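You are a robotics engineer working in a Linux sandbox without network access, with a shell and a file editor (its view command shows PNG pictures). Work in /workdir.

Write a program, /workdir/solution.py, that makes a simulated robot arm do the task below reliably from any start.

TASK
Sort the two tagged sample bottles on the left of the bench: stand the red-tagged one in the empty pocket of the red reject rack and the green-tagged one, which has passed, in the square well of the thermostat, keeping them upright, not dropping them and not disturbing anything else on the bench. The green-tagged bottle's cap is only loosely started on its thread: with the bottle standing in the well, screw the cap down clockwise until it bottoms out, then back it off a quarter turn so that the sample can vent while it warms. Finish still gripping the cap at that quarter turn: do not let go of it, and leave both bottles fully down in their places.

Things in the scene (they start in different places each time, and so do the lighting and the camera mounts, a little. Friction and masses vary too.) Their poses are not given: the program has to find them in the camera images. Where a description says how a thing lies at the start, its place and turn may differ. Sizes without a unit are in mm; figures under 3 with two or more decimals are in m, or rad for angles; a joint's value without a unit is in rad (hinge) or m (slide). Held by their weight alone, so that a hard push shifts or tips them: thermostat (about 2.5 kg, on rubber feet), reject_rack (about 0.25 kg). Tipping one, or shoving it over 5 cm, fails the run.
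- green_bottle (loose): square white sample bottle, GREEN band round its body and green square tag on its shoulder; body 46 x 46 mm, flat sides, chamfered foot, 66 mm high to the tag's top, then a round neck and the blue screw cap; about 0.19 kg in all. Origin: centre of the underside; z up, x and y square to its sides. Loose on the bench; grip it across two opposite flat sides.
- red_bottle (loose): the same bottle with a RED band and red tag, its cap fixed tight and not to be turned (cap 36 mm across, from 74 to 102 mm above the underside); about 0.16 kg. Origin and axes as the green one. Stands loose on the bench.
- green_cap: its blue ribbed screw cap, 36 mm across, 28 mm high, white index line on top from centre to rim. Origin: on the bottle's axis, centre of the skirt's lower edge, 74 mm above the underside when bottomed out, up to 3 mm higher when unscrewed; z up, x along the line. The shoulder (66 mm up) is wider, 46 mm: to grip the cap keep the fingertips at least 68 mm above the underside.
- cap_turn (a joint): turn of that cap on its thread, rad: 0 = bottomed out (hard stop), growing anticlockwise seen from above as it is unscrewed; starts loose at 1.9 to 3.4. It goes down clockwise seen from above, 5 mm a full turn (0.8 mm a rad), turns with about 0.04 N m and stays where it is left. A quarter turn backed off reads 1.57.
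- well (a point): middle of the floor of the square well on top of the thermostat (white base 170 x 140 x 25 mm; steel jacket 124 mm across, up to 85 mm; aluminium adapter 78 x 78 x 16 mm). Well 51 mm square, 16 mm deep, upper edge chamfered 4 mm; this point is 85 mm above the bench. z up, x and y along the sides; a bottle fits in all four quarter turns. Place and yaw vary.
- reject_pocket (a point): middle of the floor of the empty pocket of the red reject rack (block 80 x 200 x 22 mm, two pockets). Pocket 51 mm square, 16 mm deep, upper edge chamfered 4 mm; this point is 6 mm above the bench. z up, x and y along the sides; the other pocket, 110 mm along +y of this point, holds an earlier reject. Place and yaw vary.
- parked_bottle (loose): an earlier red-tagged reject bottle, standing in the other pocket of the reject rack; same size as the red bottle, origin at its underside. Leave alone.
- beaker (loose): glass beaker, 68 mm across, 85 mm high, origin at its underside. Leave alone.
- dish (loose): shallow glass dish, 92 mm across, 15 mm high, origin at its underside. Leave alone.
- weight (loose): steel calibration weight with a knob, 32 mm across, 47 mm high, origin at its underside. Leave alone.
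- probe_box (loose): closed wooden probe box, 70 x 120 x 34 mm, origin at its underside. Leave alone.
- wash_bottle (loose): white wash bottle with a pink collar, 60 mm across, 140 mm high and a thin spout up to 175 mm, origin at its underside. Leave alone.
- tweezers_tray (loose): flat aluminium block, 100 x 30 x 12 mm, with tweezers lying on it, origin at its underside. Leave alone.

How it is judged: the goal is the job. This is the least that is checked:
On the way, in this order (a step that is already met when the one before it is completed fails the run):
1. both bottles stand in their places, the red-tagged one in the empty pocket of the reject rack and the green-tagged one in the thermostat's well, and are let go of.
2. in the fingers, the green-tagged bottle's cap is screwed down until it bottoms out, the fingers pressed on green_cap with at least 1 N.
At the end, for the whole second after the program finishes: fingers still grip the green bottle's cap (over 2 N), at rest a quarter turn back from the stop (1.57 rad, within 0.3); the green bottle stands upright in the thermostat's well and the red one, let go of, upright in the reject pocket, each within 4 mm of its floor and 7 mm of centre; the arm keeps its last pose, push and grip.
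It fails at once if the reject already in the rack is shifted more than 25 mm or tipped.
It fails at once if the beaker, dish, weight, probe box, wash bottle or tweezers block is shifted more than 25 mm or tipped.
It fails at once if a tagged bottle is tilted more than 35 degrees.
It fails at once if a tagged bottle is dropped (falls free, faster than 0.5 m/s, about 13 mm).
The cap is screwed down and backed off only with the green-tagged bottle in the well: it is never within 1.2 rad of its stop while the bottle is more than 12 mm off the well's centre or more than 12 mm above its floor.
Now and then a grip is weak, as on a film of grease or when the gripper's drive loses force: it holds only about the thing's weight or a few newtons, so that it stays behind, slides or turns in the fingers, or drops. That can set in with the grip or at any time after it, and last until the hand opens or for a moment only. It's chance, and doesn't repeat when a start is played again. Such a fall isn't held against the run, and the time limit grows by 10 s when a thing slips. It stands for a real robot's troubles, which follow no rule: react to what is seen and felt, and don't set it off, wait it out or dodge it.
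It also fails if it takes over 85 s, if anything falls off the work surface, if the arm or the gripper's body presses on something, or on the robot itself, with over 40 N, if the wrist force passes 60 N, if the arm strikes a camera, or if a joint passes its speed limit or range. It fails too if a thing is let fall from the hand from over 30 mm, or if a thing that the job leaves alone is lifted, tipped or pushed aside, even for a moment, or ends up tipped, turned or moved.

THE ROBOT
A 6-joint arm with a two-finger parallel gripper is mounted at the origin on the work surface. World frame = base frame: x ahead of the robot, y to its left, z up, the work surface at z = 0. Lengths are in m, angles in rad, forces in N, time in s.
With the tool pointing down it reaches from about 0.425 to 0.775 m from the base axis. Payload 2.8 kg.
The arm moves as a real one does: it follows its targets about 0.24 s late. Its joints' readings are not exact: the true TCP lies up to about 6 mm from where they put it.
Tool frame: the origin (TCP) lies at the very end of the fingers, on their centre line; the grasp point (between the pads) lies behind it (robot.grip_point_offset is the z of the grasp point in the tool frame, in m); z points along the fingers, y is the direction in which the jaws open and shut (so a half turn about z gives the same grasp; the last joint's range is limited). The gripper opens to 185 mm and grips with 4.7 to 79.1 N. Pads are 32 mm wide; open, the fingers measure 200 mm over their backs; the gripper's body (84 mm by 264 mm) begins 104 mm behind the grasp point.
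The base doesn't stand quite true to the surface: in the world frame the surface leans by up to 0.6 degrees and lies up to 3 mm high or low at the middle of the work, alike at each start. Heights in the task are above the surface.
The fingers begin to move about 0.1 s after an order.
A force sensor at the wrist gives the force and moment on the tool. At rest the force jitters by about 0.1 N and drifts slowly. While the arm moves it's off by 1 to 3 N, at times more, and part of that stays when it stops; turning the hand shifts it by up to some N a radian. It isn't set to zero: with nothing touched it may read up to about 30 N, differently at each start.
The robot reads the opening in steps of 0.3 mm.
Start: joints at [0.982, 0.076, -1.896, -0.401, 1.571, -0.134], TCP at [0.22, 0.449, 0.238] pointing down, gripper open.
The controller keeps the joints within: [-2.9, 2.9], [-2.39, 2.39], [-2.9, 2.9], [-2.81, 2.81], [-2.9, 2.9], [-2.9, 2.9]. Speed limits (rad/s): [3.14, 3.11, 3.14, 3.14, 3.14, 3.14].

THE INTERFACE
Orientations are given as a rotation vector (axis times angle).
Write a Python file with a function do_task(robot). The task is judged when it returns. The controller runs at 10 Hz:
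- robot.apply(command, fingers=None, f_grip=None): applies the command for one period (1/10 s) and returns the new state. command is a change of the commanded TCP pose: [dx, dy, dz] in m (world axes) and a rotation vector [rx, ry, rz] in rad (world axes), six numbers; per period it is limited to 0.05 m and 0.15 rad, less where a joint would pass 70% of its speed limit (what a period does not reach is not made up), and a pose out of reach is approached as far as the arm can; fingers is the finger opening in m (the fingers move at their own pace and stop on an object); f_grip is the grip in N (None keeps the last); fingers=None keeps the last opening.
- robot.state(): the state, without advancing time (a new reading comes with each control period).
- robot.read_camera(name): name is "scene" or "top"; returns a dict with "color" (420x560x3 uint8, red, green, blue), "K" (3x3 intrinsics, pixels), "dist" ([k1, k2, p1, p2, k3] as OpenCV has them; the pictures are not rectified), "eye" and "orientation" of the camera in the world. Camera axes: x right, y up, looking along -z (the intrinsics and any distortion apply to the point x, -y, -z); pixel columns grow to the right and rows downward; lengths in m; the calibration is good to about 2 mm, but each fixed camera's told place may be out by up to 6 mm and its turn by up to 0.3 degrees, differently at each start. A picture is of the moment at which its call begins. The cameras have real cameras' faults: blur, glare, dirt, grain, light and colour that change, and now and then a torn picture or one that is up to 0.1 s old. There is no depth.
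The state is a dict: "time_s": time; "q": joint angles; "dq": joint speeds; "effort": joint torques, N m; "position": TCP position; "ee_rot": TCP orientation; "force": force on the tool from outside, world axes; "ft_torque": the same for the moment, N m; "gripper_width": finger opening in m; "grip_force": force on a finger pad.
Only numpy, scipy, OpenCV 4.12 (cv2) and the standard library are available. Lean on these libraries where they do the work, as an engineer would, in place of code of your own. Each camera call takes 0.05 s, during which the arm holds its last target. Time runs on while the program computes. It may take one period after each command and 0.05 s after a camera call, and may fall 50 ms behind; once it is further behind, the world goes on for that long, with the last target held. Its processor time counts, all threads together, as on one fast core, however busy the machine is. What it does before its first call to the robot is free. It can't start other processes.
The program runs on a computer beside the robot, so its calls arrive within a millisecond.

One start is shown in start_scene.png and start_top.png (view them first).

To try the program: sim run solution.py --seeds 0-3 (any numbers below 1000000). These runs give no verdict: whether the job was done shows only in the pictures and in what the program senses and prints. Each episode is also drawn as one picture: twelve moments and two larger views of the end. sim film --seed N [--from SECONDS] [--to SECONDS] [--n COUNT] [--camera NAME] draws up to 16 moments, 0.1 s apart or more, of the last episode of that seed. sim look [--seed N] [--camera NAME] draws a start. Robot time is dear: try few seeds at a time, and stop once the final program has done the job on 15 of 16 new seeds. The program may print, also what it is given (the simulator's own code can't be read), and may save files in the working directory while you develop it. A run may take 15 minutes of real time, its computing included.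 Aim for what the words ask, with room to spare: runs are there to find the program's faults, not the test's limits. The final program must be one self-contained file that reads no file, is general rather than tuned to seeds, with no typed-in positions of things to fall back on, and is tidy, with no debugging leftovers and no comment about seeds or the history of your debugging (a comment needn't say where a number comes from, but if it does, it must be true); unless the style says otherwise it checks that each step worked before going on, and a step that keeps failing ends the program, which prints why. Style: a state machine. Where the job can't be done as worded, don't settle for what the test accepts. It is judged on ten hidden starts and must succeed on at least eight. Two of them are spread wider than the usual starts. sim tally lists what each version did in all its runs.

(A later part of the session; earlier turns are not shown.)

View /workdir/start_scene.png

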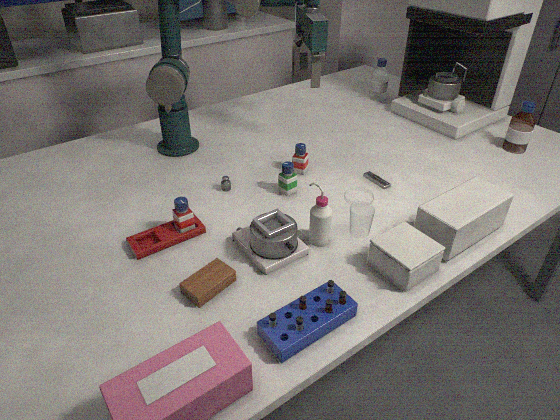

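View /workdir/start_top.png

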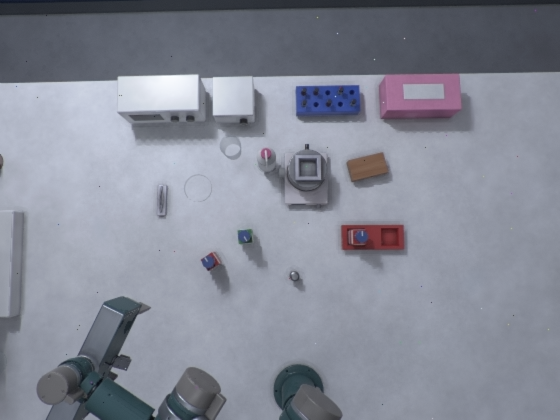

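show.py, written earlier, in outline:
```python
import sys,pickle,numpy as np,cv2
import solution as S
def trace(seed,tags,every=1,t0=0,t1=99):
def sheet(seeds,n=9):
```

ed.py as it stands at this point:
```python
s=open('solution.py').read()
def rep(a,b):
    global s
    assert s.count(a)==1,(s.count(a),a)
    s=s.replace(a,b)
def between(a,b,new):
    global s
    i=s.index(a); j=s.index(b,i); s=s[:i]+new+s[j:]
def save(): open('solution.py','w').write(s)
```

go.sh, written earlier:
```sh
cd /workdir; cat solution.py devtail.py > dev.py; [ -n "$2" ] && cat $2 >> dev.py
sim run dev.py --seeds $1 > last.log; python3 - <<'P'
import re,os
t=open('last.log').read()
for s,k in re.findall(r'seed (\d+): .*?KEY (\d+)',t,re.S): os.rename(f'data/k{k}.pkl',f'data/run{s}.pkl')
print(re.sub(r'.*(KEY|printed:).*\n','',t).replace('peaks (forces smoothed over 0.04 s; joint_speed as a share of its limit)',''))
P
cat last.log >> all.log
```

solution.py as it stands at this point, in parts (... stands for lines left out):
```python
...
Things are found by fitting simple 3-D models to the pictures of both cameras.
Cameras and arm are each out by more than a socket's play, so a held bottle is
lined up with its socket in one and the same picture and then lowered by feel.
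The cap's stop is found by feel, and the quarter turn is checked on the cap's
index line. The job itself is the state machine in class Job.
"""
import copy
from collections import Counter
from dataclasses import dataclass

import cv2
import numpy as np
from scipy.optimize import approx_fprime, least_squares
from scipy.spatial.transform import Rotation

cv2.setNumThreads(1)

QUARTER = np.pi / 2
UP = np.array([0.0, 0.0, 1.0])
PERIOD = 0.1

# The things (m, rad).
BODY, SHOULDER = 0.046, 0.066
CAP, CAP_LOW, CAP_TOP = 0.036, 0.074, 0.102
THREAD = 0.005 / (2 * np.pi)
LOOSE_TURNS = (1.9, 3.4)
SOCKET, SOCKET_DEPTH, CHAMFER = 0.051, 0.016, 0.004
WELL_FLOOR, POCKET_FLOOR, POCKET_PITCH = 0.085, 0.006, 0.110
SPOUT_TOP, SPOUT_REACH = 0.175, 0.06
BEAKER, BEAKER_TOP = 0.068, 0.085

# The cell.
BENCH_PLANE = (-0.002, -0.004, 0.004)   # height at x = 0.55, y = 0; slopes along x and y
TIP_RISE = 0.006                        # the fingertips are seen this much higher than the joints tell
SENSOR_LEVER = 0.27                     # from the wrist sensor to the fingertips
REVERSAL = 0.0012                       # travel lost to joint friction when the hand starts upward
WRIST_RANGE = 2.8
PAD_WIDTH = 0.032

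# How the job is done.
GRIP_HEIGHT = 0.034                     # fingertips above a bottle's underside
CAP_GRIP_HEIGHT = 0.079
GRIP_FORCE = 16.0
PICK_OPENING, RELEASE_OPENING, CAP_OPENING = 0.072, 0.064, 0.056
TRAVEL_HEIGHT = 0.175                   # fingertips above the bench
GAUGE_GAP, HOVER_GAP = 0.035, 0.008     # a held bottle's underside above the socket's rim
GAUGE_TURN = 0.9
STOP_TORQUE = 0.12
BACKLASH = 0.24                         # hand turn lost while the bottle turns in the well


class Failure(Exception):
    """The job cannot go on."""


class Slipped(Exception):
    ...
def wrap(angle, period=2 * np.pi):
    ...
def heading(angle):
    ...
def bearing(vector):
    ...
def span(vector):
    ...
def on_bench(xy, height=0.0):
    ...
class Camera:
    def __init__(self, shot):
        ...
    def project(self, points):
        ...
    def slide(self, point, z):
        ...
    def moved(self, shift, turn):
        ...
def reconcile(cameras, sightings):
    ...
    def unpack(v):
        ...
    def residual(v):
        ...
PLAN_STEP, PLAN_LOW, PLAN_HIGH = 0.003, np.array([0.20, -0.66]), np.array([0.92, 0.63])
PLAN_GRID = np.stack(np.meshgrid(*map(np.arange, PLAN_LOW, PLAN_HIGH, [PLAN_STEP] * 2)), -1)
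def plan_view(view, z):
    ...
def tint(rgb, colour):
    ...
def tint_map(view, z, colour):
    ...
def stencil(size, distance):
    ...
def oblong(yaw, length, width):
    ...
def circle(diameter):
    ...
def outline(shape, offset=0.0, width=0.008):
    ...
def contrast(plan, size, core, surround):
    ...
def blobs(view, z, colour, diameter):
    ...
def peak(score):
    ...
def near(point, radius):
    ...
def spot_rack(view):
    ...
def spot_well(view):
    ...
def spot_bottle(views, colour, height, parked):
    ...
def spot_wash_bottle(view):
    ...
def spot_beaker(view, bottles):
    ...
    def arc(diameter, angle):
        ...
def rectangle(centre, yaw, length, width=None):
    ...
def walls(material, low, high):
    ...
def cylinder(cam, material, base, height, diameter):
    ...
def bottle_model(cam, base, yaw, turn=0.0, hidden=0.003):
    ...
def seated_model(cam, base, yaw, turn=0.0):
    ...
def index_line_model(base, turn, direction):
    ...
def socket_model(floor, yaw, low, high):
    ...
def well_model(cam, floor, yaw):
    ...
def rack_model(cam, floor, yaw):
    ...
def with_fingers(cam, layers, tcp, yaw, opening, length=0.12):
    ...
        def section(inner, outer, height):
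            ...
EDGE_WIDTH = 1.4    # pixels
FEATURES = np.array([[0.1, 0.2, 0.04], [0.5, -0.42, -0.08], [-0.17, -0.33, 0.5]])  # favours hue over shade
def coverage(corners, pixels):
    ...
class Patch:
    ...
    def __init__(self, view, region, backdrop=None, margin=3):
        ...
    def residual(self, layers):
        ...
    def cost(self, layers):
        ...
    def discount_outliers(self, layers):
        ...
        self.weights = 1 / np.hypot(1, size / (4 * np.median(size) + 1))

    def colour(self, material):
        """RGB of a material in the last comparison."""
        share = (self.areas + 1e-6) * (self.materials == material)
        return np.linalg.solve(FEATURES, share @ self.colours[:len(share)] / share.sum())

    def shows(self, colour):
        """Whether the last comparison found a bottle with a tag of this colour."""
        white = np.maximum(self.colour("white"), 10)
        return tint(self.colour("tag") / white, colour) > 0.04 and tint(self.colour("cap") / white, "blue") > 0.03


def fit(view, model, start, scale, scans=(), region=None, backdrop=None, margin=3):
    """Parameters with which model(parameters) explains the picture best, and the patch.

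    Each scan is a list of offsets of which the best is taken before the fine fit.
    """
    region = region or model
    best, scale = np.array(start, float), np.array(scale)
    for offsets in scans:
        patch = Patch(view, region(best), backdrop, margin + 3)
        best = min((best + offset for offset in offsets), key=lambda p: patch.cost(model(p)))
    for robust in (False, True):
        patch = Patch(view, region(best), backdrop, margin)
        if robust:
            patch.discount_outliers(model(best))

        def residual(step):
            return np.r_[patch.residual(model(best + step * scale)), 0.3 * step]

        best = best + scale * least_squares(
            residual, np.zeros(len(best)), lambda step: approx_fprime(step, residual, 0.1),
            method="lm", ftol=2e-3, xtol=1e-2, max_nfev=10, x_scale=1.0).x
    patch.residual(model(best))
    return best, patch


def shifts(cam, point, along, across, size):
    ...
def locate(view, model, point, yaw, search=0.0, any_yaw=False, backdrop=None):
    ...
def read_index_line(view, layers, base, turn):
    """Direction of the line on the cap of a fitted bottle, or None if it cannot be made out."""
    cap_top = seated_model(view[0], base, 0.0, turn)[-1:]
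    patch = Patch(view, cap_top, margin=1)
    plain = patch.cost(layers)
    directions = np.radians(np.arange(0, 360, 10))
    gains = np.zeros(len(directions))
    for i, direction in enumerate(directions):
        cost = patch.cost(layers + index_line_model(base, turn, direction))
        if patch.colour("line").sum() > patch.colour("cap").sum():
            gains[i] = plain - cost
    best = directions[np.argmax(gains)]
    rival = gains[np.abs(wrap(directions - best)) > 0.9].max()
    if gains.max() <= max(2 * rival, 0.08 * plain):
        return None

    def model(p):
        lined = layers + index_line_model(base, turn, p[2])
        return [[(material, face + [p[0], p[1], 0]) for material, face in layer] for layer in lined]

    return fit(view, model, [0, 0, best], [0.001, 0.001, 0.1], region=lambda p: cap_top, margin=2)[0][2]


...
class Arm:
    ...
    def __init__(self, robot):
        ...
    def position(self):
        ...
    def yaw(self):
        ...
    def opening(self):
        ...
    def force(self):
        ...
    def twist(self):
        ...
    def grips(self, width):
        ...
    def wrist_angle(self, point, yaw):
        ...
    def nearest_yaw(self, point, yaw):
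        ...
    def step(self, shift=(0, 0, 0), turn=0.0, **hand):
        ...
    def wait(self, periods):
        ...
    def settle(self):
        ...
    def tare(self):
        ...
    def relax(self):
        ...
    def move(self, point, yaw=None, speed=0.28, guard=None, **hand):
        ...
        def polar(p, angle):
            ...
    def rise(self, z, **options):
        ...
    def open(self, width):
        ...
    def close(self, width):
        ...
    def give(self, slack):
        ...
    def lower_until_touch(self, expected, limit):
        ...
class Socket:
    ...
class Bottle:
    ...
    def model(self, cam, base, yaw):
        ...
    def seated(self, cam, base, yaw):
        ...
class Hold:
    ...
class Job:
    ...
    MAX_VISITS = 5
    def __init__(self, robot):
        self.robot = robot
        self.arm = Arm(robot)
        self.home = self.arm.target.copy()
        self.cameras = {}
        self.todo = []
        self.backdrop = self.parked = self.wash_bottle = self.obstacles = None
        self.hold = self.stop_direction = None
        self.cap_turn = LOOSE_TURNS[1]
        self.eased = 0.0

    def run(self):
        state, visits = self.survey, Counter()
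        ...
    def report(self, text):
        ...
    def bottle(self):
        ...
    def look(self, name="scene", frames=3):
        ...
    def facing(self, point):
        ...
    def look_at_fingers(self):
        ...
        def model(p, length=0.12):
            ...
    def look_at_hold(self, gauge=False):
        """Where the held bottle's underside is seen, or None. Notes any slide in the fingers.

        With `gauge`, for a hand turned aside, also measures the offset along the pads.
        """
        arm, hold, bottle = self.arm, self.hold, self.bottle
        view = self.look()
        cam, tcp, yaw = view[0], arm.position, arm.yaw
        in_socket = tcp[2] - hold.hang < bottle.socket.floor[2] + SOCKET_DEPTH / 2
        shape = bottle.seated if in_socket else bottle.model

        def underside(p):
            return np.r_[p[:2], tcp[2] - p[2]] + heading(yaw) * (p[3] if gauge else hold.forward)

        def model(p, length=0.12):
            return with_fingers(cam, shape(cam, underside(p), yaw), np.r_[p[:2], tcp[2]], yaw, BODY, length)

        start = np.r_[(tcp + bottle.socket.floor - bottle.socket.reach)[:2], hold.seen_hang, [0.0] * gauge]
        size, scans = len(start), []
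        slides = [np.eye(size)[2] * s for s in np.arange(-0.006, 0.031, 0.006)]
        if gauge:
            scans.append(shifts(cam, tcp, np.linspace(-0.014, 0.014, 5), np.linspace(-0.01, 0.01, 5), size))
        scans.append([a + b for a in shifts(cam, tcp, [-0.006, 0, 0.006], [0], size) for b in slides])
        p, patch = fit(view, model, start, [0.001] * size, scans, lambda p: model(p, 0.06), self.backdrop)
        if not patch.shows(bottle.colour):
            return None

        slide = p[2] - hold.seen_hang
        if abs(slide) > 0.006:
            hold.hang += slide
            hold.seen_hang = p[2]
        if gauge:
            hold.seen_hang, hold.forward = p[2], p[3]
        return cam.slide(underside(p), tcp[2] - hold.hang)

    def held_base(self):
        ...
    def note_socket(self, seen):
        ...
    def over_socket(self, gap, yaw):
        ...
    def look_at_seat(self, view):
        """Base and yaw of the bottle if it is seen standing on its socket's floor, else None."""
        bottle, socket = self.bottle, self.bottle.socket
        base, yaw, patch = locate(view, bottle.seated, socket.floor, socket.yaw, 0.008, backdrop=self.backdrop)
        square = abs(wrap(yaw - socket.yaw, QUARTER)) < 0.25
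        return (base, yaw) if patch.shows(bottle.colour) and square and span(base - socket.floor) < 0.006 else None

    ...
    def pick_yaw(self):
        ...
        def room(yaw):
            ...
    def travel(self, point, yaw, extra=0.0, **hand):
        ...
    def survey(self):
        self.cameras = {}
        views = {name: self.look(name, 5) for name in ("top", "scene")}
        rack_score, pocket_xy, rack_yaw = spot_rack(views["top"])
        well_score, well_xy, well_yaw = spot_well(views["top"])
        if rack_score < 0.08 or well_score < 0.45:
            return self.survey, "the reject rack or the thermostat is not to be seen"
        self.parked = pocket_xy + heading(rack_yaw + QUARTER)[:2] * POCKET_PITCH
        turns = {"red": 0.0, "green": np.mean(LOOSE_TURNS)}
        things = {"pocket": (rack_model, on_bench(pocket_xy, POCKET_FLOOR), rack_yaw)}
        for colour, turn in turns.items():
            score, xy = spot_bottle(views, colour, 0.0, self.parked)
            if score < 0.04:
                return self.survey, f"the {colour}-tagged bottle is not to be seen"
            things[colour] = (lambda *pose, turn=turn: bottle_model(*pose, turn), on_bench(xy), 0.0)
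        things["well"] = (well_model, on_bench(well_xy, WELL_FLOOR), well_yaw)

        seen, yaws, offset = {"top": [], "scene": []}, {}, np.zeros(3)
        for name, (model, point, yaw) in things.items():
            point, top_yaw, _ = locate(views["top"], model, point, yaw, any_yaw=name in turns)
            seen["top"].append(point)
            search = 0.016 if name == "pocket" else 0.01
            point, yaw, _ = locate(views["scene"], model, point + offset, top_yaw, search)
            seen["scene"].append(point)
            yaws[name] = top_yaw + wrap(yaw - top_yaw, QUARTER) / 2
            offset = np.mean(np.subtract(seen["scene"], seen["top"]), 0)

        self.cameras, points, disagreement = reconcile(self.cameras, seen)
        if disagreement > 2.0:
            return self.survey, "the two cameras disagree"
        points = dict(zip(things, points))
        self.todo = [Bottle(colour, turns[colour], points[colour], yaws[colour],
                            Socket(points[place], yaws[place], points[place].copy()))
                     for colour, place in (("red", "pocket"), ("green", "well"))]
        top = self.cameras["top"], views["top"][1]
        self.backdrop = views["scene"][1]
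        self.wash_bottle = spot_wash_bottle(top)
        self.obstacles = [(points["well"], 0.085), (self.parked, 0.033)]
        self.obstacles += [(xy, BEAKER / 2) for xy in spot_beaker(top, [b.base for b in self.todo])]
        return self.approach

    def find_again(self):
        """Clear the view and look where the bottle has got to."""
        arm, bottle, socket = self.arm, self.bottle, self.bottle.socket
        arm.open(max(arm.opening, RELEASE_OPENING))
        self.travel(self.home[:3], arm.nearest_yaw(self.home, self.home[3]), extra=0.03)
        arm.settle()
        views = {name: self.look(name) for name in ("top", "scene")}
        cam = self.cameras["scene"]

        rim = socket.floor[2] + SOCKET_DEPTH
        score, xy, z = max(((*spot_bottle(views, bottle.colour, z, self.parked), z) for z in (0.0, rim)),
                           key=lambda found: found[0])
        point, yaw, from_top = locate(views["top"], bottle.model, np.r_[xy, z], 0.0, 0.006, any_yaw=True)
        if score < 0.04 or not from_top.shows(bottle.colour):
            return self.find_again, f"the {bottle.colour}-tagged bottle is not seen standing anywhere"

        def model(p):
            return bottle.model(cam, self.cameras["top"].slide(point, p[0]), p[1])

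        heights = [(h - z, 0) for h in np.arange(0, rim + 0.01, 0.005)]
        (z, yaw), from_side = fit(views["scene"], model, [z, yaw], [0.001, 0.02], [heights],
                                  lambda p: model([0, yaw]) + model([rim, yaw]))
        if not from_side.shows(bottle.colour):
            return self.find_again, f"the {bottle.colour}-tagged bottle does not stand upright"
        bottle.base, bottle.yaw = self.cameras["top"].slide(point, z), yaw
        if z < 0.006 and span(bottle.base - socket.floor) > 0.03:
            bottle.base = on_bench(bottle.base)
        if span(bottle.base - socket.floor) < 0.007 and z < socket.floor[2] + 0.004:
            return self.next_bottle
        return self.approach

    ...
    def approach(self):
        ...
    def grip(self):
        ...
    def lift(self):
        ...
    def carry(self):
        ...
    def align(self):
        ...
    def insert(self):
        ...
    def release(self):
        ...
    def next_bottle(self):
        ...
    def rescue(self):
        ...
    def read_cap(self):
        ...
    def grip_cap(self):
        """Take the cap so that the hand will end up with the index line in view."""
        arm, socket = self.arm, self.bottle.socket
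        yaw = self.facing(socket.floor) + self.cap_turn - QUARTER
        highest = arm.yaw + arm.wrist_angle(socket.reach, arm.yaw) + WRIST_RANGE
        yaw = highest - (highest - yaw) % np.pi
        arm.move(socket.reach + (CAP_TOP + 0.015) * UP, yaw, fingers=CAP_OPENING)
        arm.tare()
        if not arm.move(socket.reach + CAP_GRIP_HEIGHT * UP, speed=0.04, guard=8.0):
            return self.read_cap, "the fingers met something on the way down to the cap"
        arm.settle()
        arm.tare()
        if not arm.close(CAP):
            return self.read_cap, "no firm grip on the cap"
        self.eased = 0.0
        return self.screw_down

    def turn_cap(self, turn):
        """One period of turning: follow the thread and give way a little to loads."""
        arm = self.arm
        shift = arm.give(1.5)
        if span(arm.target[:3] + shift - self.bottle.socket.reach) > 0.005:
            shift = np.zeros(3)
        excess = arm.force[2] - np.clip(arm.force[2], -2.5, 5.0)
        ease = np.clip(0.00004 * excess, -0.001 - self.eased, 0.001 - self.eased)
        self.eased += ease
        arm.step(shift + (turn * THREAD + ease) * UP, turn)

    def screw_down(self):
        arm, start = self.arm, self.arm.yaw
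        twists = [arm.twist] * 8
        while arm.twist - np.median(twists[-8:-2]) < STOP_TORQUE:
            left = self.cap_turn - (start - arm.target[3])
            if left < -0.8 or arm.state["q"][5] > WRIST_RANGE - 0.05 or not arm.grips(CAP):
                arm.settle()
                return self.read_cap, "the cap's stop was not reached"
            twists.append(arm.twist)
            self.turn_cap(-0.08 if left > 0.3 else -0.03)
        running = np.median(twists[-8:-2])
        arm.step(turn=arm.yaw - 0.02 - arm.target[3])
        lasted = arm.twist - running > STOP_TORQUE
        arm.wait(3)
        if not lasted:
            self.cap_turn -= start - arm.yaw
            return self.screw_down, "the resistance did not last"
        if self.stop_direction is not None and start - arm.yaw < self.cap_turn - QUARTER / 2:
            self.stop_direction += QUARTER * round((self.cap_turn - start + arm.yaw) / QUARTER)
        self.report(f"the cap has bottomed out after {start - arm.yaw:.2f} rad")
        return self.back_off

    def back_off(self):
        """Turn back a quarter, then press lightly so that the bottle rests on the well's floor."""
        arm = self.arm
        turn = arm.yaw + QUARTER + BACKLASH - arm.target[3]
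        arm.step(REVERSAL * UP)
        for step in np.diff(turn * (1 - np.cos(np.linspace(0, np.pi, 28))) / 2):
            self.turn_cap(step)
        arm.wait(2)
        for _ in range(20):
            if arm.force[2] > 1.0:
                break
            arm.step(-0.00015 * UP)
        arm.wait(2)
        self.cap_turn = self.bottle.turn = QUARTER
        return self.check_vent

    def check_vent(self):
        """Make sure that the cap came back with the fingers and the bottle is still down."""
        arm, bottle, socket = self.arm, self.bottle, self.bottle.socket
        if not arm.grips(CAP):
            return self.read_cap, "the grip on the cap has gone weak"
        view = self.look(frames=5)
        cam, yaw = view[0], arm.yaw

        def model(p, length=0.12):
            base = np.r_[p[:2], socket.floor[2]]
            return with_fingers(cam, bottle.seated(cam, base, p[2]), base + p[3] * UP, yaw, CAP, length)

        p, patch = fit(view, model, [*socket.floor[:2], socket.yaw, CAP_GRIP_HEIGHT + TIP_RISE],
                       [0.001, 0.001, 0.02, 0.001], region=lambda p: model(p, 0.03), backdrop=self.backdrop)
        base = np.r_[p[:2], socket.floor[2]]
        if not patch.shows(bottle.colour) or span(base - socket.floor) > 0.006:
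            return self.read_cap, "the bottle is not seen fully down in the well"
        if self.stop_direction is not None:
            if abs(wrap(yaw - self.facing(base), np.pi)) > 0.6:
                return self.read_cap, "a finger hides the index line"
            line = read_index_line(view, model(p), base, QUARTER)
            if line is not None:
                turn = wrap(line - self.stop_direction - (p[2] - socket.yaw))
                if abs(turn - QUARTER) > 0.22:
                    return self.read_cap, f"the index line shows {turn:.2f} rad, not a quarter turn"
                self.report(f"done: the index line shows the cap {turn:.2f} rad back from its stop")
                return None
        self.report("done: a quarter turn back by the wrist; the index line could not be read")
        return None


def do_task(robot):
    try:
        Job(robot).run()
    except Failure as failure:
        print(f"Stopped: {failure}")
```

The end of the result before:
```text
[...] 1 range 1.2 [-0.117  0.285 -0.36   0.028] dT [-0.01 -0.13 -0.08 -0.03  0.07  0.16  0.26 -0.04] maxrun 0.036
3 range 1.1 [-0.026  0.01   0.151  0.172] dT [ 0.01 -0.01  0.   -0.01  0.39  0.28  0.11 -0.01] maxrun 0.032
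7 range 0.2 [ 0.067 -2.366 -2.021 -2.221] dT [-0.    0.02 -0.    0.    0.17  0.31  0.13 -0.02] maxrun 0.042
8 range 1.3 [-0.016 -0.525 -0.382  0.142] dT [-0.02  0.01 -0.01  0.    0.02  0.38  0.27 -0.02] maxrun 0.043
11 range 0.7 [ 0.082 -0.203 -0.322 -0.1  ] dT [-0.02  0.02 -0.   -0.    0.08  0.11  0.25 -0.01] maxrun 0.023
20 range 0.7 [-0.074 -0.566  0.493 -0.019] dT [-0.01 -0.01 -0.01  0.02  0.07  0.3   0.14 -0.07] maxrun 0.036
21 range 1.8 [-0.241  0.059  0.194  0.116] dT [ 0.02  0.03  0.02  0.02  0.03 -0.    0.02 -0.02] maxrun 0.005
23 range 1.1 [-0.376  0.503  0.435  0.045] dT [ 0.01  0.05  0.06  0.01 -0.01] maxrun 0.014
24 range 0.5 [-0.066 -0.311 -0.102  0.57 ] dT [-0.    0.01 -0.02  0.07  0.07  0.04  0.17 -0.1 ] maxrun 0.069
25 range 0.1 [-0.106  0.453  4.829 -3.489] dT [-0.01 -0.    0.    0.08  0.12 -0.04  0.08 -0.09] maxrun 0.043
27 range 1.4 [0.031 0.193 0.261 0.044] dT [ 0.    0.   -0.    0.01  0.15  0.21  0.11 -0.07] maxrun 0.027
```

```bash
cd /workdir; export OMP_NUM_THREADS=1; python3 - <<'E'
from show import *
L,I,F=pickle.load(open('data/run26.pkl','rb'))
cv2.imwrite('pics/z.png',cv2.resize(np.hstack([x[2][:,:,::-1] for x in I if x[0]=='find_again'][:2]),None,fx=1.6,fy=1.6))
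print([(f[0],f[5]) for f in F if f[0]=='find_again'][:2])
for s in (3,7,8,11,20,21,23,24,25,27):
    L,I,F=pickle.load(open(f'data/run{s}.pkl','rb'));o=[];bd=I[1][2].astype('f4')
    for tag,t,i,cd,layers,p,sc in F:
        if tag in('survey','approach','find_again') or t>58: continue
        cam=S.Camera.__new__(S.Camera);cam.__dict__=cd;v=(cam,I[i][2].astype('f4'))
        if layers[-1][0][0]=='line': continue
        pa=S.Patch(v,[[x for l in layers for x in l if x[0] in('tag','white','cap')]],bd);pa.residual(layers)
        w=np.maximum(pa.colour('white'),10);col='red' if t<23 else 'green'
        o.append('%s %.2f/%.2f'%(tag[:3],S.tint(pa.colour('tag')/w,col),S.tint(pa.colour('cap')/w,'blue')))
        if tag in('read_cap','check_vent'):
            base=np.r_[p[:2],[f for l in layers for m,f in l if m=='tag'][-1][0,2]-.066];turn=2.65 if tag=='read_cap' else 1.57
            pa=S.Patch(v,S.seated_model(cam,base,0,turn)[-1:],margin=1);pl=pa.cost(layers);g=[];D=np.radians(np.arange(0,360,10))
            for d in D:
                c=pa.cost(layers+S.index_line_model(base,turn,d));g.append((pl-c)/pl*(pa.colour('line').sum()>pa.colour('cap').sum()))
            g=np.array(g);b=D[g.argmax()];o.append('[L %.1f %.2f %.2f]'%(b,g.max(),g[abs(S.wrap(D-b))>.9].max()))
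    print(s,*o)
E
```

View /workdir/pics/z.png

```text
[('find_again', array([0.488, 0.498, 0.727])), ('find_again', array([0.488, 0.498, 0.727]))]
3 car 0.84/0.31 ali 0.75/0.31 ins 0.80/0.31 rel 0.80/0.31 car 0.39/0.29 ali 0.41/0.28 ins 0.40/0.27 rel 0.38/0.27 rea 0.38/0.27 [L 1.7 0.43 0.01] che 0.37/0.13 [L 0.0 0.18 0.00]
7 car 0.80/0.30 ali 0.79/0.26 ins 0.83/0.28 rel 0.78/0.27 car 0.34/0.21 ali 0.34/0.21 ins 0.34/0.21 rel 0.29/0.20 rea 0.29/0.20 [L 0.2 0.30 0.00] che 0.32/0.18 [L 5.9 0.25 -0.00]
8 car 0.63/0.27 ali 0.59/0.27 ins 0.61/0.28 rel 0.62/0.28 car 0.37/0.24 ali 0.41/0.27 ins 0.38/0.24 rel 0.38/0.24 rea 0.38/0.24 [L 4.2 0.29 -0.00] che 0.36/0.21 [L 3.5 0.12 0.00]
11 car 0.51/0.18 ali 0.57/0.21 ins 0.57/0.22 rel 0.56/0.22 car 0.29/0.28 ali 0.35/0.30 ins 0.34/0.28 rel 0.36/0.26 rea 0.35/0.26 [L 1.7 0.57 0.01] che 0.32/0.25 [L 1.0 0.37 0.01]
20 car 0.33/0.08 ali 0.36/0.12 ins 0.39/0.17 rel 0.37/0.16 car 0.26/0.15 ali 0.29/0.21 ins 0.32/0.22 rel 0.32/0.16 rea 0.32/0.16 [L 5.9 0.63 -0.00] che 0.30/0.03 [L 4.9 0.20 0.03]
21 car 0.34/0.10 ali 0.44/0.17 ins 0.39/0.14 rel 0.44/0.17 car 0.16/0.13 ali 0.16/0.11 ins 0.15/0.11 rel 0.17/0.12 rea 0.18/0.12 [L 4.2 0.08 0.02] che 0.13/0.05 [L 4.5 0.15 0.06]
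23 car 0.87/0.34 ali 0.83/0.35 ins 0.87/0.35 rel 0.86/0.33 car 0.48/0.34 ali 0.50/0.36 ins 0.50/0.36 rel 0.46/0.33 rea 0.46/0.33 [L 0.9 0.62 0.00] che 0.45/0.33 [L 2.6 0.62 0.01] rea 0.46/0.32 [L 2.6 0.59 0.01]
24 car 0.65/0.24 ali 0.64/0.25 ins 0.70/0.25 rel 0.73/0.27 car 0.38/0.24 ali 0.38/0.21 ins 0.38/0.21 rel 0.36/0.23 rea 0.37/0.23 [L 2.6 0.26 0.02] che 0.36/0.22 [L 1.6 0.22 0.00]
25 car 0.66/0.27 ali 0.68/0.28 ins 0.69/0.28 rel 0.68/0.28 car 0.39/0.28 ali 0.40/0.29 ins 0.39/0.30 rel 0.38/0.30 rea 0.38/0.30 [L 3.8 0.48 0.00] che 0.38/0.28 [L 3.3 0.56 0.00]
27 car 0.85/0.30 ali 0.83/0.30 ins 0.86/0.30 rel 0.84/0.29 car 0.50/0.28 ali 0.51/0.29 ins 0.50/0.30 rel 0.46/0.29 rea 0.46/0.29 [L 6.1 0.44 -0.00] che 0.46/0.29 [L 4.9 0.45 -0.00]
```

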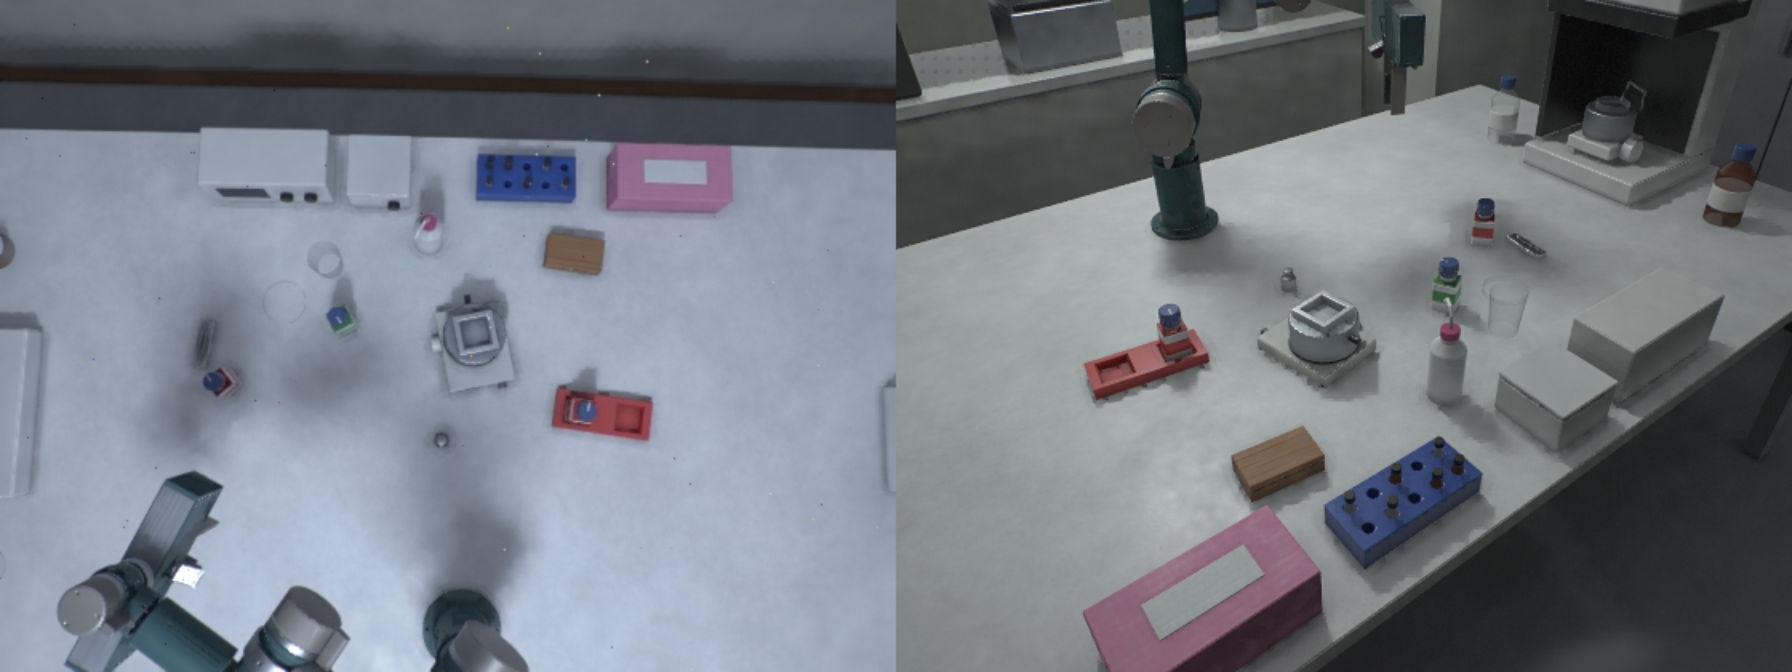

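```bash
cd /workdir; python3 -c "
from show import *
trace(20,['screw_down','back_off'],2);print();trace(24,['screw_down','back_off'],3);print();trace(27,['insert'],1,38)"
```

```text
screw_ 43.2 [ 683.9 -118.5  160.9] [0.4 0.8 0.9] 0.61 [-0.2  0.8  0.7] -0.033 35.7 16.0
screw_ 43.4 [ 683.9 -118.5  160.8] [0.3 0.8 1. ] 0.45 [-0.5 -0.1  0.9] 0.006 35.7 16.0
screw_ 43.6 [ 683.9 -118.5  160.6] [0.3 0.7 1.1] 0.29 [-0.4 -0.7 -0.3] 0.026 35.7 16.0
screw_ 43.8 [ 683.9 -118.5  160.5] [0.2 0.5 1.1] 0.13 [ 0.  -1.5  0.4] 0.037 35.7 16.0
screw_ 44.0 [ 683.9 -118.6  160.4] [0.3 0.4 1.1] -0.03 [ 0.  -2.   1.2] 0.057 35.7 16.0
screw_ 44.2 [ 683.9 -118.7  160.3] [0.3 0.4 1.1] -0.19 [-0.5 -1.5  0.3] 0.054 35.7 16.0
screw_ 44.4 [ 683.8 -118.9  160.1] [0.4 0.3 1. ] -0.35 [-0.5 -1.2  0.3] 0.040 35.7 16.0
screw_ 44.6 [ 683.8 -119.   160. ] [0.3 0.3 1. ] -0.51 [-0.1 -0.6  1.8] 0.026 35.7 16.0
screw_ 44.8 [ 683.7 -119.1  159.9] [0.3 0.3 1. ] -0.67 [-0.3 -1.5  1. ] 0.006 35.7 16.0
screw_ 45.0 [ 683.7 -119.3  159.8] [0.2 0.4 1. ] -0.83 [-0.6 -1.7  1.1] -0.018 35.7 16.0
screw_ 45.2 [ 683.6 -119.5  159.6] [0.2 0.5 1.1] -0.99 [-0.5 -1.8  1.2] -0.051 35.7 16.0
screw_ 45.4 [ 683.6 -119.7  159.5] [0.2 0.5 1.1] -1.15 [-0.7 -1.6  0.8] -0.086 35.7 16.0
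screw_ 45.6 [ 683.5 -119.9  159.4] [0.2 0.5 1.1] -1.31 [-0.8 -1.6  0.3] -0.131 35.7 16.0
screw_ 45.8 [ 683.4 -120.1  159.2] [0.2 0.6 1.1] -1.47 [-0.8 -1.1  1.1] -0.169 35.7 16.0
screw_ 46.0 [ 683.3 -120.2  159.1] [0.2 0.6 1.1] -1.63 [-1.7 -1.   1.9] -0.226 35.7 16.0
screw_ 46.2 [ 683.2 -120.3  159. ] [0.2 0.7 1.1] -1.79 [-2.8  0.2  1.6] -0.259 35.7 16.0
screw_ 46.4 [ 682.9 -120.4  158.9] [0.5 0.9 1. ] -1.90 [-2.2  0.2  3.3] -0.296 35.7 16.0
screw_ 46.6 [ 682.7 -120.4  158.9] [0.7 0.9 0.9] -1.96 [-2.8  0.7  5.3] -0.342 35.7 16.0
screw_ 46.8 [ 682.3 -120.4  158.8] [1.1 0.9 0.9] -2.02 [-2.9  0.3  7.1] -0.349 35.7 16.0
screw_ 47.0 [ 681.9 -120.4  158.9] [1.5 0.9 0.6] -2.08 [-2.7  1.  10.3] -0.364 35.7 16.0
screw_ 47.2 [ 681.5 -120.3  159.3] [2.  0.9 0.1] -2.14 [-3.2  1.3 12.9] -0.372 35.7 16.0
screw_ 47.4 [ 681.  -120.2  159.7] [ 2.3  0.8 -0.2] -2.20 [-2.2  1.4 12.9] -0.377 35.7 16.0
screw_ 47.6 [ 680.9 -120.1  159.6] [ 1.9  0.9 -0.1] -2.26 [-0.8  0.4 10.8] -0.403 35.7 16.0
screw_ 47.8 [ 680.9 -120.1  159.6] [ 1.7  0.8 -0.1] -2.32 [-0.9 -0.3 10.6] -0.395 35.7 16.0
screw_ 48.0 [ 680.7 -120.3  159.5] [ 1.7  0.5 -0.2] -2.38 [-0.5 -1.2  9.5] -0.027 35.7 16.0
screw_ 48.2 [ 680.7 -120.3  159.5] [ 1.7  0.6 -0.3] -2.32 [ 2.  -0.6  7.7] 0.039 35.7 16.0
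screw_ 48.4 [ 680.7 -120.3  159.5] [ 1.8  0.6 -0.3] -2.32 [ 1.6 -0.7  8.2] -0.144 35.7 16.0
back_o 48.6 [ 680.7 -120.3  160.7] [ 1.7  0.6 -1.5] -2.32 [ 1.7 -0.4  7. ] -0.206 35.7 16.0
back_o 48.8 [ 680.8 -120.3  160.8] [ 1.4  0.7 -1.3] -2.27 [ 1.2 -0.8  1.4] -0.350 35.7 16.0
back_o 49.0 [ 680.8 -120.4  160.8] [ 0.1  0.5 -0.9] -2.17 [ 0.8 -0.9 -1.9] -0.459 35.7 16.0
back_o 49.2 [ 680.8 -120.4  160.9] [-0.2  0.3 -0.9] -2.04 [-0.  -0.6 -1.9] -0.460 35.7 16.0
back_o 49.4 [ 680.8 -120.4  161.1] [-0.2  0.3 -1. ] -1.87 [ 1.6 -0.5 -1.1] -0.479 35.7 16.0
back_o 49.6 [ 681.  -120.5  161.2] [-0.3  0.4 -1.1] -1.68 [ 2.4 -0.7 -0.8] -0.444 35.7 16.0
back_o 49.8 [ 681.2 -120.7  161.4] [-0.5  0.5 -1.2] -1.47 [ 2.5 -0.3 -0.5] -0.380 35.7 16.0
back_o 50.0 [ 681.5 -120.8  161.6] [-1.1  0.7 -1.6] -1.26 [ 3.2 -0.6  0.2] -0.332 35.7 16.0
back_o 50.2 [ 681.9 -121.   161.7] [-1.4  0.9 -1.6] -1.06 [ 3.5 -1.   3.7] -0.267 35.7 16.0
back_o 50.4 [ 682.4 -121.2  161.9] [-1.9  1.1 -1.6] -0.88 [ 2.7 -0.9  1.7] -0.216 35.7 16.0
back_o 50.6 [ 682.7 -121.3  162. ] [-2.2  1.3 -1.5] -0.73 [ 2.2 -0.1 -0.6] -0.167 35.7 16.0
back_o 50.8 [ 682.8 -121.4  162.1] [-2.4  1.3 -1.4] -0.61 [ 1.8  0.6 -1.7] -0.124 35.7 16.0
back_o 51.0 [ 682.8 -121.4  162.1] [-2.3  1.3 -1.2] -0.54 [ 1.8  0.6 -1.2] -0.105 35.7 16.0
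back_o 51.2 [ 683.  -121.4  162.2] [-2.4  1.3 -1.2] -0.52 [ 1.9  0.1 -1.6] -0.088 35.7 16.0
back_o 51.4 [ 683.  -121.4  162.2] [-1.   0.9  0.7] -0.52 [ 1.   0.8 -1.8] -0.071 35.7 16.0
back_o 51.6 [ 683.  -121.4  161.9] [-0.1  0.6  1.2] -0.52 [ 0.4  1.4 -1. ] -0.076 35.7 16.0
back_o 51.8 [ 683.  -121.4  161.6] [-0.   0.6  1. ] -0.52 [ 0.3  1.4 -0.9] -0.066 35.7 16.0
back_o 52.0 [ 683.  -121.4  161.3] [-0.1  0.4  0.9] -0.52 [ 0.6  2.2 -0.9] -0.083 35.7 16.0
back_o 52.2 [ 683.  -121.4  161. ] [-0.2  0.4  1. ] -0.52 [ 0.5  2.  -0.8] -0.072 35.7 16.0
back_o 52.4 [ 683.  -121.4  160.7] [0.1 0.3 1.1] -0.52 [ 0.2  1.6 -1.8] -0.076 35.7 16.0
back_o 52.6 [ 683.  -121.4  160.4] [0.6 0.2 1.6] -0.52 [-0.1  1.3 -1.9] -0.075 35.7 16.0
back_o 52.8 [ 683.  -121.4  160.1] [1.  0.1 2.1] -0.52 [-0.3  1.3 -1.9] -0.078 35.7 16.0
back_o 53.0 [ 683.  -121.4  159.8] [1.2 0.  2.3] -0.52 [ 0.4  1.6 -1. ] -0.082 35.7 16.0
back_o 53.2 [ 683.  -121.4  159.5] [0.7 0.3 1.6] -0.52 [ 0.4  1.6 -1.3] -0.067 35.7 16.0
back_o 53.4 [ 683.  -121.4  159.2] [0.5 0.3 1.4] -0.52 [ 0.4  1.3 -0.6] -0.074 35.7 16.0
back_o 53.6 [ 683.  -121.4  159.2] [0.6 0.3 1.4] -0.52 [-0.1  1.3  1.1] -0.070 35.7 16.0

screw_ 46.1 [ 521.5 -109.6  161.5] [0.4 0.4 1.1] 0.28 [ 1.  -0.6 -1. ] 0.001 35.7 16.0
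screw_ 46.5 [ 521.6 -109.7  161.3] [0.5 0.3 1.1] 0.04 [ 0.9 -1.4 -1.2] 0.020 35.7 16.0
screw_ 46.8 [ 521.6 -109.9  161.1] [0.4 0.3 1.2] -0.20 [-0.  -2.5 -1.2] 0.041 35.7 16.0
screw_ 47.0 [ 521.7 -110.3  161. ] [0.4 0.3 1.1] -0.44 [ 0.3 -2.4 -0.9] 0.057 35.7 16.0
screw_ 47.4 [ 521.8 -110.6  160.8] [0.3 0.3 1.1] -0.68 [-0.2 -2.2  0.1] 0.047 35.7 16.0
screw_ 47.6 [ 521.8 -110.8  160.6] [0.3 0.2 1.1] -0.92 [-0.1 -2.   0.1] 0.048 35.7 16.0
screw_ 48.0 [ 521.8 -110.8  160.4] [0.4 0.2 1.1] -1.16 [-0.9 -1.6 -0. ] 0.042 35.7 16.0
screw_ 48.2 [ 521.8 -110.8  160.2] [0.3 0.2 1.1] -1.40 [-0.5 -2.   0.5] 0.022 35.7 16.0
screw_ 48.5 [ 521.8 -110.9  160. ] [0.3 0.2 1.2] -1.64 [-0.2 -1.2  1.5] 0.013 35.7 16.0
screw_ 48.9 [ 521.8 -110.9  159.8] [0.4 0.2 1.1] -1.83 [-1.5 -1.4  0.9] -0.001 35.7 16.0
screw_ 49.1 [ 521.7 -110.9  159.8] [0.4 0.3 1. ] -1.92 [-2.  -1.   2.4] -0.019 35.7 16.0
screw_ 49.5 [ 521.7 -111.   159.7] [0.3 0.4 1. ] -2.01 [-1.5 -0.8  2.6] -0.027 35.7 16.0
screw_ 49.8 [ 521.6 -111.   159.6] [0.3 0.4 1. ] -2.10 [-1.9 -0.6  2.5] -0.031 35.7 16.0
screw_ 50.0 [ 521.6 -111.   159.6] [0.3 0.4 1. ] -2.19 [-2.4 -0.4  3.6] 0.020 35.7 16.0
screw_ 50.4 [ 521.3 -111.   159.5] [0.5 0.3 1. ] -2.19 [-3.8 -1.2  3.6] 0.301 35.7 16.0
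screw_ 50.6 [ 521.3 -111.   159.5] [0.5 0.2 0.9] -2.19 [-2.9 -1.5  4.6] 0.072 35.7 16.0
back_o 51.0 [ 521.  -111.1  160.7] [ 0.7  0.3 -0.3] -2.17 [-2.9 -1.1  4.3] 0.001 35.7 16.0
back_o 51.2 [ 520.8 -111.2  160.8] [ 0.7  0.4 -0.5] -2.04 [ 1.  -1.4  3.3] -0.091 35.7 16.0
back_o 51.5 [ 520.8 -111.3  161. ] [ 0.3  0.6 -0.7] -1.83 [ 1.  -0.2  2.1] -0.127 35.7 16.0
back_o 51.9 [ 520.8 -111.3  161.2] [ 0.3  0.5 -0.7] -1.55 [ 1.4 -1.   2.1] -0.094 35.7 16.0
back_o 52.1 [ 521.  -111.3  161.5] [ 0.1  0.6 -0.7] -1.24 [ 2.4 -0.9  3.8] -0.084 35.7 16.0
back_o 52.5 [ 521.4 -111.5  161.8] [-0.3  0.8 -0.9] -0.93 [ 2.5 -1.5  6.8] -0.057 35.7 16.0
back_o 52.8 [ 521.9 -111.7  162.3] [-0.8  1.  -1.2] -0.67 [ 2.1 -0.5  6.9] -0.042 35.7 16.0
back_o 53.0 [ 522.3 -111.6  162.6] [-1.1  1.  -1.2] -0.49 [1.9 0.5 5.1] -0.024 35.7 16.0
back_o 53.4 [ 522.7 -111.5  162.7] [-1.4  0.8 -1.2] -0.40 [2.2 0.7 3.9] -0.028 35.7 16.0
back_o 53.6 [ 522.8 -111.4  162.7] [-1.4  0.6 -0.9] -0.39 [ 0.2  0.  -2.1] -0.004 35.7 16.0
back_o 54.0 [ 522.8 -111.4  162.2] [-0.4  0.3  0.6] -0.39 [ 0.3  0.2 -2.7] 0.004 35.7 16.0
back_o 54.2 [ 522.8 -111.4  161.8] [-0.3  0.2  1.1] -0.39 [-0.1  0.1 -2.6] 0.007 35.7 16.0
back_o 54.5 [ 522.8 -111.4  161.3] [0.2 0.  1.6] -0.39 [ 0.4  0.1 -2.2] 0.008 35.7 16.0
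back_o 54.9 [ 522.8 -111.4  160.9] [ 0.8 -0.2  1.8] -0.39 [-0.2 -0.2 -2.2] -0.002 35.7 16.0
back_o 55.1 [ 522.8 -111.4  160.4] [ 1.2 -0.3  2.2] -0.39 [-0.9 -0.1 -2.3] -0.000 35.7 16.0
back_o 55.5 [ 522.8 -111.4  160. ] [ 0.8 -0.2  1.7] -0.39 [-0.4 -0.5 -1. ] -0.003 35.7 16.0
back_o 55.8 [ 522.8 -111.4  159.7] [1.  0.1 1.9] -0.39 [-0.4 -1.2  3.2] 0.012 35.7 16.0

insert 38.1 [ 574.3 -105.   133.2] [0.3 0.6 3.1] -0.17 [ 0.3 -0.   0.5] 0.002 46.0 16.0
insert 38.2 [ 574.3 -105.   132.2] [0.3 0.6 3.1] -0.17 [ 0.  -0.1  0.6] -0.009 46.0 16.0
insert 38.3 [ 574.3 -105.   131.2] [0.3 0.6 3.1] -0.17 [-0.   0.   0.2] 0.001 46.0 16.0
insert 38.4 [ 574.3 -105.   130.2] [0.3 0.6 3.1] -0.17 [-0.   0.5  0.4] -0.003 46.0 16.0
insert 38.5 [ 574.3 -105.   129.2] [0.3 0.6 3.1] -0.17 [-0.1  0.5  0.6] -0.017 46.0 16.0
insert 38.6 [ 574.3 -105.   128.2] [0.5 0.6 3.3] -0.17 [0.8 0.2 1.6] -0.011 46.0 16.0
insert 38.7 [ 574.3 -105.   127.2] [0.8 0.5 3.7] -0.17 [1.3 0.2 2.9] -0.015 46.0 16.0
insert 38.8 [ 574.4 -105.   126.2] [0.8 0.4 3.8] -0.17 [ 3.3 -0.5  0.9] -0.044 46.0 16.0
insert 38.9 [ 574.7 -105.   125.2] [0.6 0.4 3.7] -0.17 [ 3.8 -0.3  1. ] -0.071 46.0 16.0
insert 39.0 [ 575.  -105.   124.2] [0.2 0.5 3.6] -0.17 [ 4.2 -0.5  1.3] -0.072 46.0 16.0
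insert 39.1 [ 575.5 -105.1  123.2] [-0.2  0.5  3.4] -0.17 [ 4.3 -0.7  1.2] -0.070 46.0 16.0
insert 39.2 [ 575.9 -105.1  122.2] [-0.6  0.5  3.2] -0.17 [ 3.4 -0.6  1.1] -0.070 46.0 16.0
insert 39.3 [ 576.2 -105.2  121.2] [-0.8  0.5  2.9] -0.17 [ 2.3 -0.3  0.9] -0.049 46.0 16.0
insert 39.4 [ 576.4 -105.2  120.2] [-1.   0.5  2.6] -0.17 [ 0.7 -0.   0.7] -0.027 46.0 16.0
insert 39.5 [ 576.5 -105.2  119.2] [-0.9  0.5  2.3] -0.17 [-0.2  0.2  0. ] -0.003 46.0 16.0
insert 39.6 [ 576.5 -105.2  118.2] [-0.5  0.3  2.5] -0.17 [-0.2 -0.  -0.3] 0.002 46.0 16.0
insert 39.7 [ 576.5 -105.2  117.8] [-0.2  0.2  2.2] -0.17 [-0.1  0.1  0.1] 0.008 46.0 16.0
insert 39.8 [ 576.5 -105.2  117.4] [0.5 0.1 2.5] -0.17 [-1.4  0.3  5.1] 0.021 46.0 16.0
insert 39.9 [ 576.9 -105.1  119.9] [ 0.4 -0.1 -0. ] -0.17 [-2.3  0.9  9. ] 0.024 46.0 16.0
insert 40.0 [ 576.9 -105.1  119.9] [ 0.4 -0.1 -0. ] -0.17 [-2.1  1.   9.4] 0.024 46.0 16.0
insert 40.1 [ 576.9 -105.1  119.9] [ 0.4 -0.1 -0. ] -0.17 [-2.2  0.9  9.3] 0.018 46.0 16.0
```

```bash
cd /workdir; python3 - <<'E'
from ed import *
between('    def shows(self','def fit(view','''    def shows(self, material, colour):
        """Whether the last comparison found this colour on a part of a bottle."""
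        return tint(self.colour(material) / np.maximum(self.colour("white"), 10), colour) > 0.04

    def shows_bottle(self, colour):
        return self.shows("tag", colour) and self.shows("cap", "blue")


''')
rep('''        if not patch.shows(bottle.colour):
            return None''','''        if not patch.shows("tag", bottle.colour):
            return None''')
rep('''        return (base, yaw) if patch.shows(bottle.colour) and square and span(base - socket.floor) < 0.006 else None''','''        centred = span(base - socket.floor) < 0.006
        return (base, yaw) if patch.shows_bottle(bottle.colour) and square and centred else None''')
rep('''        point, yaw, from_top = locate(views["top"], bottle.model, np.r_[xy, z], 0.0, 0.006, any_yaw=True)
        if score < 0.04 or not from_top.shows(bottle.colour):
            return self.find_again, f"the {bottle.colour}-tagged bottle is not seen standing anywhere"
''','''        if score < 0.04:
            return self.find_again, f"the {bottle.colour}-tagged bottle is not seen standing anywhere"
        point, yaw, _ = locate(views["top"], bottle.model, np.r_[xy, z], 0.0, 0.006, any_yaw=True)
''')
rep("from_side.shows(bottle.colour)","from_side.shows_bottle(bottle.colour)")
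rep("0.08 * plain","0.05 * plain")
rep("STOP_TORQUE = 0.12\n","STOP_TORQUE = 0.14                      # rise of the wrist torque that marks the cap's stop\n")
rep("WRIST_RANGE = 2.8\n","TORQUE_DRIFT = 0.5                      # the most that the torque reading shifts per radian of hand turn\nWRIST_RANGE = 2.8\n")
rep("REVERSAL = 0.0012                       # travel lost to joint friction when the hand starts upward\n","")
rep("GRIP_FORCE = 16.0","GRIP_FORCE = 22.0")
rep("PERIOD = 0.1\n","PERIOD = 0.1\nTIME_LIMIT = 85.0\n")
rep("        self.eased = 0.0\n\n    def run","        self.eased = 0.0\n        self.cap_redone = False\n\n    def run")
between('        highest = arm.yaw +','        arm.move(socket.reach + (CAP_TOP + 0.015)','')
rep("yaw = self.facing(socket.floor) + self.cap_turn - QUARTER","yaw = self.facing(socket.floor) + min(self.cap_turn, LOOSE_TURNS[1]) - QUARTER")
rep("-0.001 - self.eased, 0.001 - self.eased","-0.0008 - self.eased, 0.0008 - self.eased")
between('    def screw_down','def do_task','''    def screw_down(self):
        """Turn clockwise until the torque rises faster than the sensor's drift can explain."""
        arm, start = self.arm, self.arm.yaw
        recent = deque([(arm.yaw, arm.twist)], maxlen=5)

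        def resists():
            return any(arm.twist - twist > STOP_TORQUE + TORQUE_DRIFT * abs(yaw - arm.yaw) for yaw, twist in recent)

        while not resists():
            left = self.cap_turn - (start - arm.target[3])
            if left < -0.7 or arm.state["q"][5] > WRIST_RANGE - 0.1 or not arm.grips(CAP):
                arm.settle()
                return self.read_cap, "the cap's stop was not reached"
            recent.append((arm.yaw, arm.twist))
            self.turn_cap(-0.08 if left > 0.2 else -0.03)
        arm.step(turn=arm.yaw - 0.02 - arm.target[3])
        lasted = resists()
        arm.wait(3)
        turned = start - arm.yaw
        self.cap_turn -= turned
        if not lasted:
            return self.screw_down, "the resistance did not last"
        if self.stop_direction is not None and self.cap_turn > QUARTER / 2:
            # The line was counted from the wrong side of the bottle.
            self.stop_direction += QUARTER * round(self.cap_turn / QUARTER)
        self.cap_turn = 0.0
        self.report(f"the cap has bottomed out after {turned:.2f} rad")
        return self.back_off

    def back_off(self):
        """Turn back a quarter, then press lightly so that the bottle rests on the well's floor."""
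        arm = self.arm
        goal = arm.yaw + QUARTER + BACKLASH
        if abs(arm.wrist_angle(arm.position, goal)) > WRIST_RANGE:
            return self.read_cap, "the wrist has no room to turn back"
        arm.step((arm.position[2] + 0.0004 - arm.target[2]) * UP)   # takes up the joints' friction
        self.eased = 0.0
        for step in np.diff((goal - arm.target[3]) * (1 - np.cos(np.linspace(0, np.pi, 28))) / 2):
            self.turn_cap(step)
        arm.wait(2)
        for _ in range(20):
            if arm.force[2] > 1.0:
                break
            arm.step(-0.0002 * UP)
        arm.wait(2)
        self.cap_turn = self.bottle.turn = QUARTER
        return self.check_vent

    def check_vent(self):
        trouble = self.vent_trouble()
        if trouble is None:
            self.report("done")
            return None
        if self.cap_redone and self.arm.state["time_s"] > TIME_LIMIT - 14:
            raise Failure(f"{trouble}, and there is no time for another try")
        self.cap_redone = True
        return self.read_cap, trouble

    def vent_trouble(self):
        """What is wrong with the grip, the bottle's seat or the cap's turn, if anything."""
        arm, bottle, socket = self.arm, self.bottle, self.bottle.socket
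        view = self.look(frames=5)
        cam, yaw = view[0], arm.yaw

        def model(p, length=0.12):
            base = np.r_[p[:2], socket.floor[2]]
            return with_fingers(cam, bottle.seated(cam, base, p[2]), base + p[3] * UP, yaw, CAP, length)

        p, patch = fit(view, model, [*socket.floor[:2], socket.yaw, CAP_GRIP_HEIGHT + TIP_RISE],
                       [0.001, 0.001, 0.02, 0.001], region=lambda p: model(p, 0.03), backdrop=self.backdrop)
        base = np.r_[p[:2], socket.floor[2]]
        if not patch.shows("tag", bottle.colour) or span(base - socket.floor) > 0.006:
            return "the bottle is not seen fully down in the well"
        if abs(yaw - self.facing(base)) > 0.7 and self.stop_direction is not None:
            return "a finger hides the index line"
        line = None if self.stop_direction is None else read_index_line(view, model(p), base, QUARTER)
        if line is None:
            self.report("the index line cannot be read; the quarter turn rests on the wrist's angle alone")
        else:
            turn = wrap(line - self.stop_direction - (p[2] - socket.yaw))
            self.report(f"the index line shows the cap {turn:.2f} rad back from its stop")
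            if abs(turn - QUARTER) > 0.22:
                return "the cap is not a quarter turn back"
        arm.step()
        return None if arm.grips(CAP) else "the grip on the cap has gone weak"


''')
rep("import Counter","import Counter, deque")
save()
E
bash go.sh 21,22,23,26 2>&1 | grep -v -e 'carry off' -e 'align off' -e ' seat ' -e drawn -e 'stands in'
```

```text
seed 21: ran (57.3 s, 2.75 s of it while the program computed)
  : {'wrist_N': 13.57, 'joint_speed': 0.37}
      5.4 s    fingers [3.3 3.4] at [0.57 0.13] yaw -0.01
     19.9 s    insert off [ 0.5 -0.6 -0.9] hang 34.8 vis 40.7 fwd -3.2 handeye [ 4.5 -0.4]
     27.1 s    fingers [2. 8.] at [0.43 0.44] yaw 0.24
     41.0 s    insert off [ 0.4 -0.2  0.9] hang 34.8 vis 44.9 fwd -3.4 handeye [4.5 0.5]
     43.0 s    predicted turn 2.96 stopdir 1.1677935454374502
     52.3 s  the cap has bottomed out after 2.99 rad
     55.5 s  the index line shows the cap 1.55 rad back from its stop
     56.0 s  done
     56.0 s    vent off [-2.4 -0.9] yaw 0.15 h 85.5 F [ 3.1 -0.2  7.3] wander [-3.1 -0.5 79. ]
seed 22: ran (54.78 s, 2.73 s of it while the program computed)
  : {'wrist_N': 14.77, 'joint_speed': 0.38}
      4.7 s    fingers [-1.5  2.3] at [0.38 0.28] yaw 0.73
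     18.7 s    insert off [0.9 0.1 0.1] hang 34.8 vis 42.2 fwd -2.3 handeye [ 1.  -1.4]
     25.0 s    fingers [-2.4  4.2] at [0.44 0.37] yaw -0.67
     38.6 s    insert off [ 0.7 -0.2  1.1] hang 34.8 vis 41.7 fwd -6.0 handeye [ 1.  -1.9]
     40.5 s    predicted turn 2.50 stopdir 2.0380966444974473
     49.7 s  the cap has bottomed out after 2.65 rad
     52.9 s  the index line shows the cap 1.60 rad back from its stop
     53.4 s  done
     53.4 s    vent off [-0.6  0.3] yaw 0.08 h 86.0 F [ 2.   1.5 -0. ] wander [-1.4 -0.2 79.1]
seed 23: ran (56.46 s, 2.81 s of it while the program computed)
  : {'wrist_N': 15.5, 'joint_speed': 0.42}
      5.5 s    fingers [ 2.6 -1.8] at [0.52 0.11] yaw 1.93
     19.9 s    insert off [ 0.9  0.1 -0.7] hang 34.8 vis 38.9 fwd 0.8 handeye [ 0.6 -2.4]
     26.7 s    fingers [ 2.4 -0.8] at [0.6  0.39] yaw 0.93
     40.2 s    insert off [0.7 0.3 0.8] hang 34.8 vis 41.1 fwd 0.3 handeye [ 1.6 -2.5]
     42.1 s    predicted turn 2.90 stopdir -1.9539080177888175
     51.4 s  the cap has bottomed out after 3.06 rad
     54.6 s  the index line shows the cap 1.55 rad back from its stop
     55.1 s  done
     55.1 s    vent off [-2.  -0.1] yaw 0.11 h 83.4 F [ 2.2 -0.4  7.1] wander [-3.1  0.2 78.8]
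seed 26: ran (57.08 s, 2.62 s of it while the program computed)
  : {'wrist_N': 11.12, 'joint_speed': 0.41}
      4.6 s    fingers [1.1 1.1] at [0.49 0.5 ] yaw 0.72
     19.4 s    insert off [ 1.  -0.5  2.5] hang 34.8 vis 45.4 fwd -2.1 handeye [ 5.3 -0.4]
     25.6 s    fingers [-1.1  2.9] at [0.62 0.26] yaw 0.50
     38.9 s    insert off [0.3 0.  0.4] hang 34.8 vis 40.3 fwd -2.1 handeye [1.1 1. ]
     40.8 s    predicted turn 3.33 stopdir -1.355627868417752
     52.1 s  the cap has bottomed out after 3.45 rad
     55.3 s  the index line shows the cap 1.53 rad back from its stop
     55.7 s  done
     55.7 s    vent off [ 1.  -1.1] yaw 0.13 h 88.1 F [1.7 0.7 7.3] wander [-0.6 -0.1 78.5]
4 run
```

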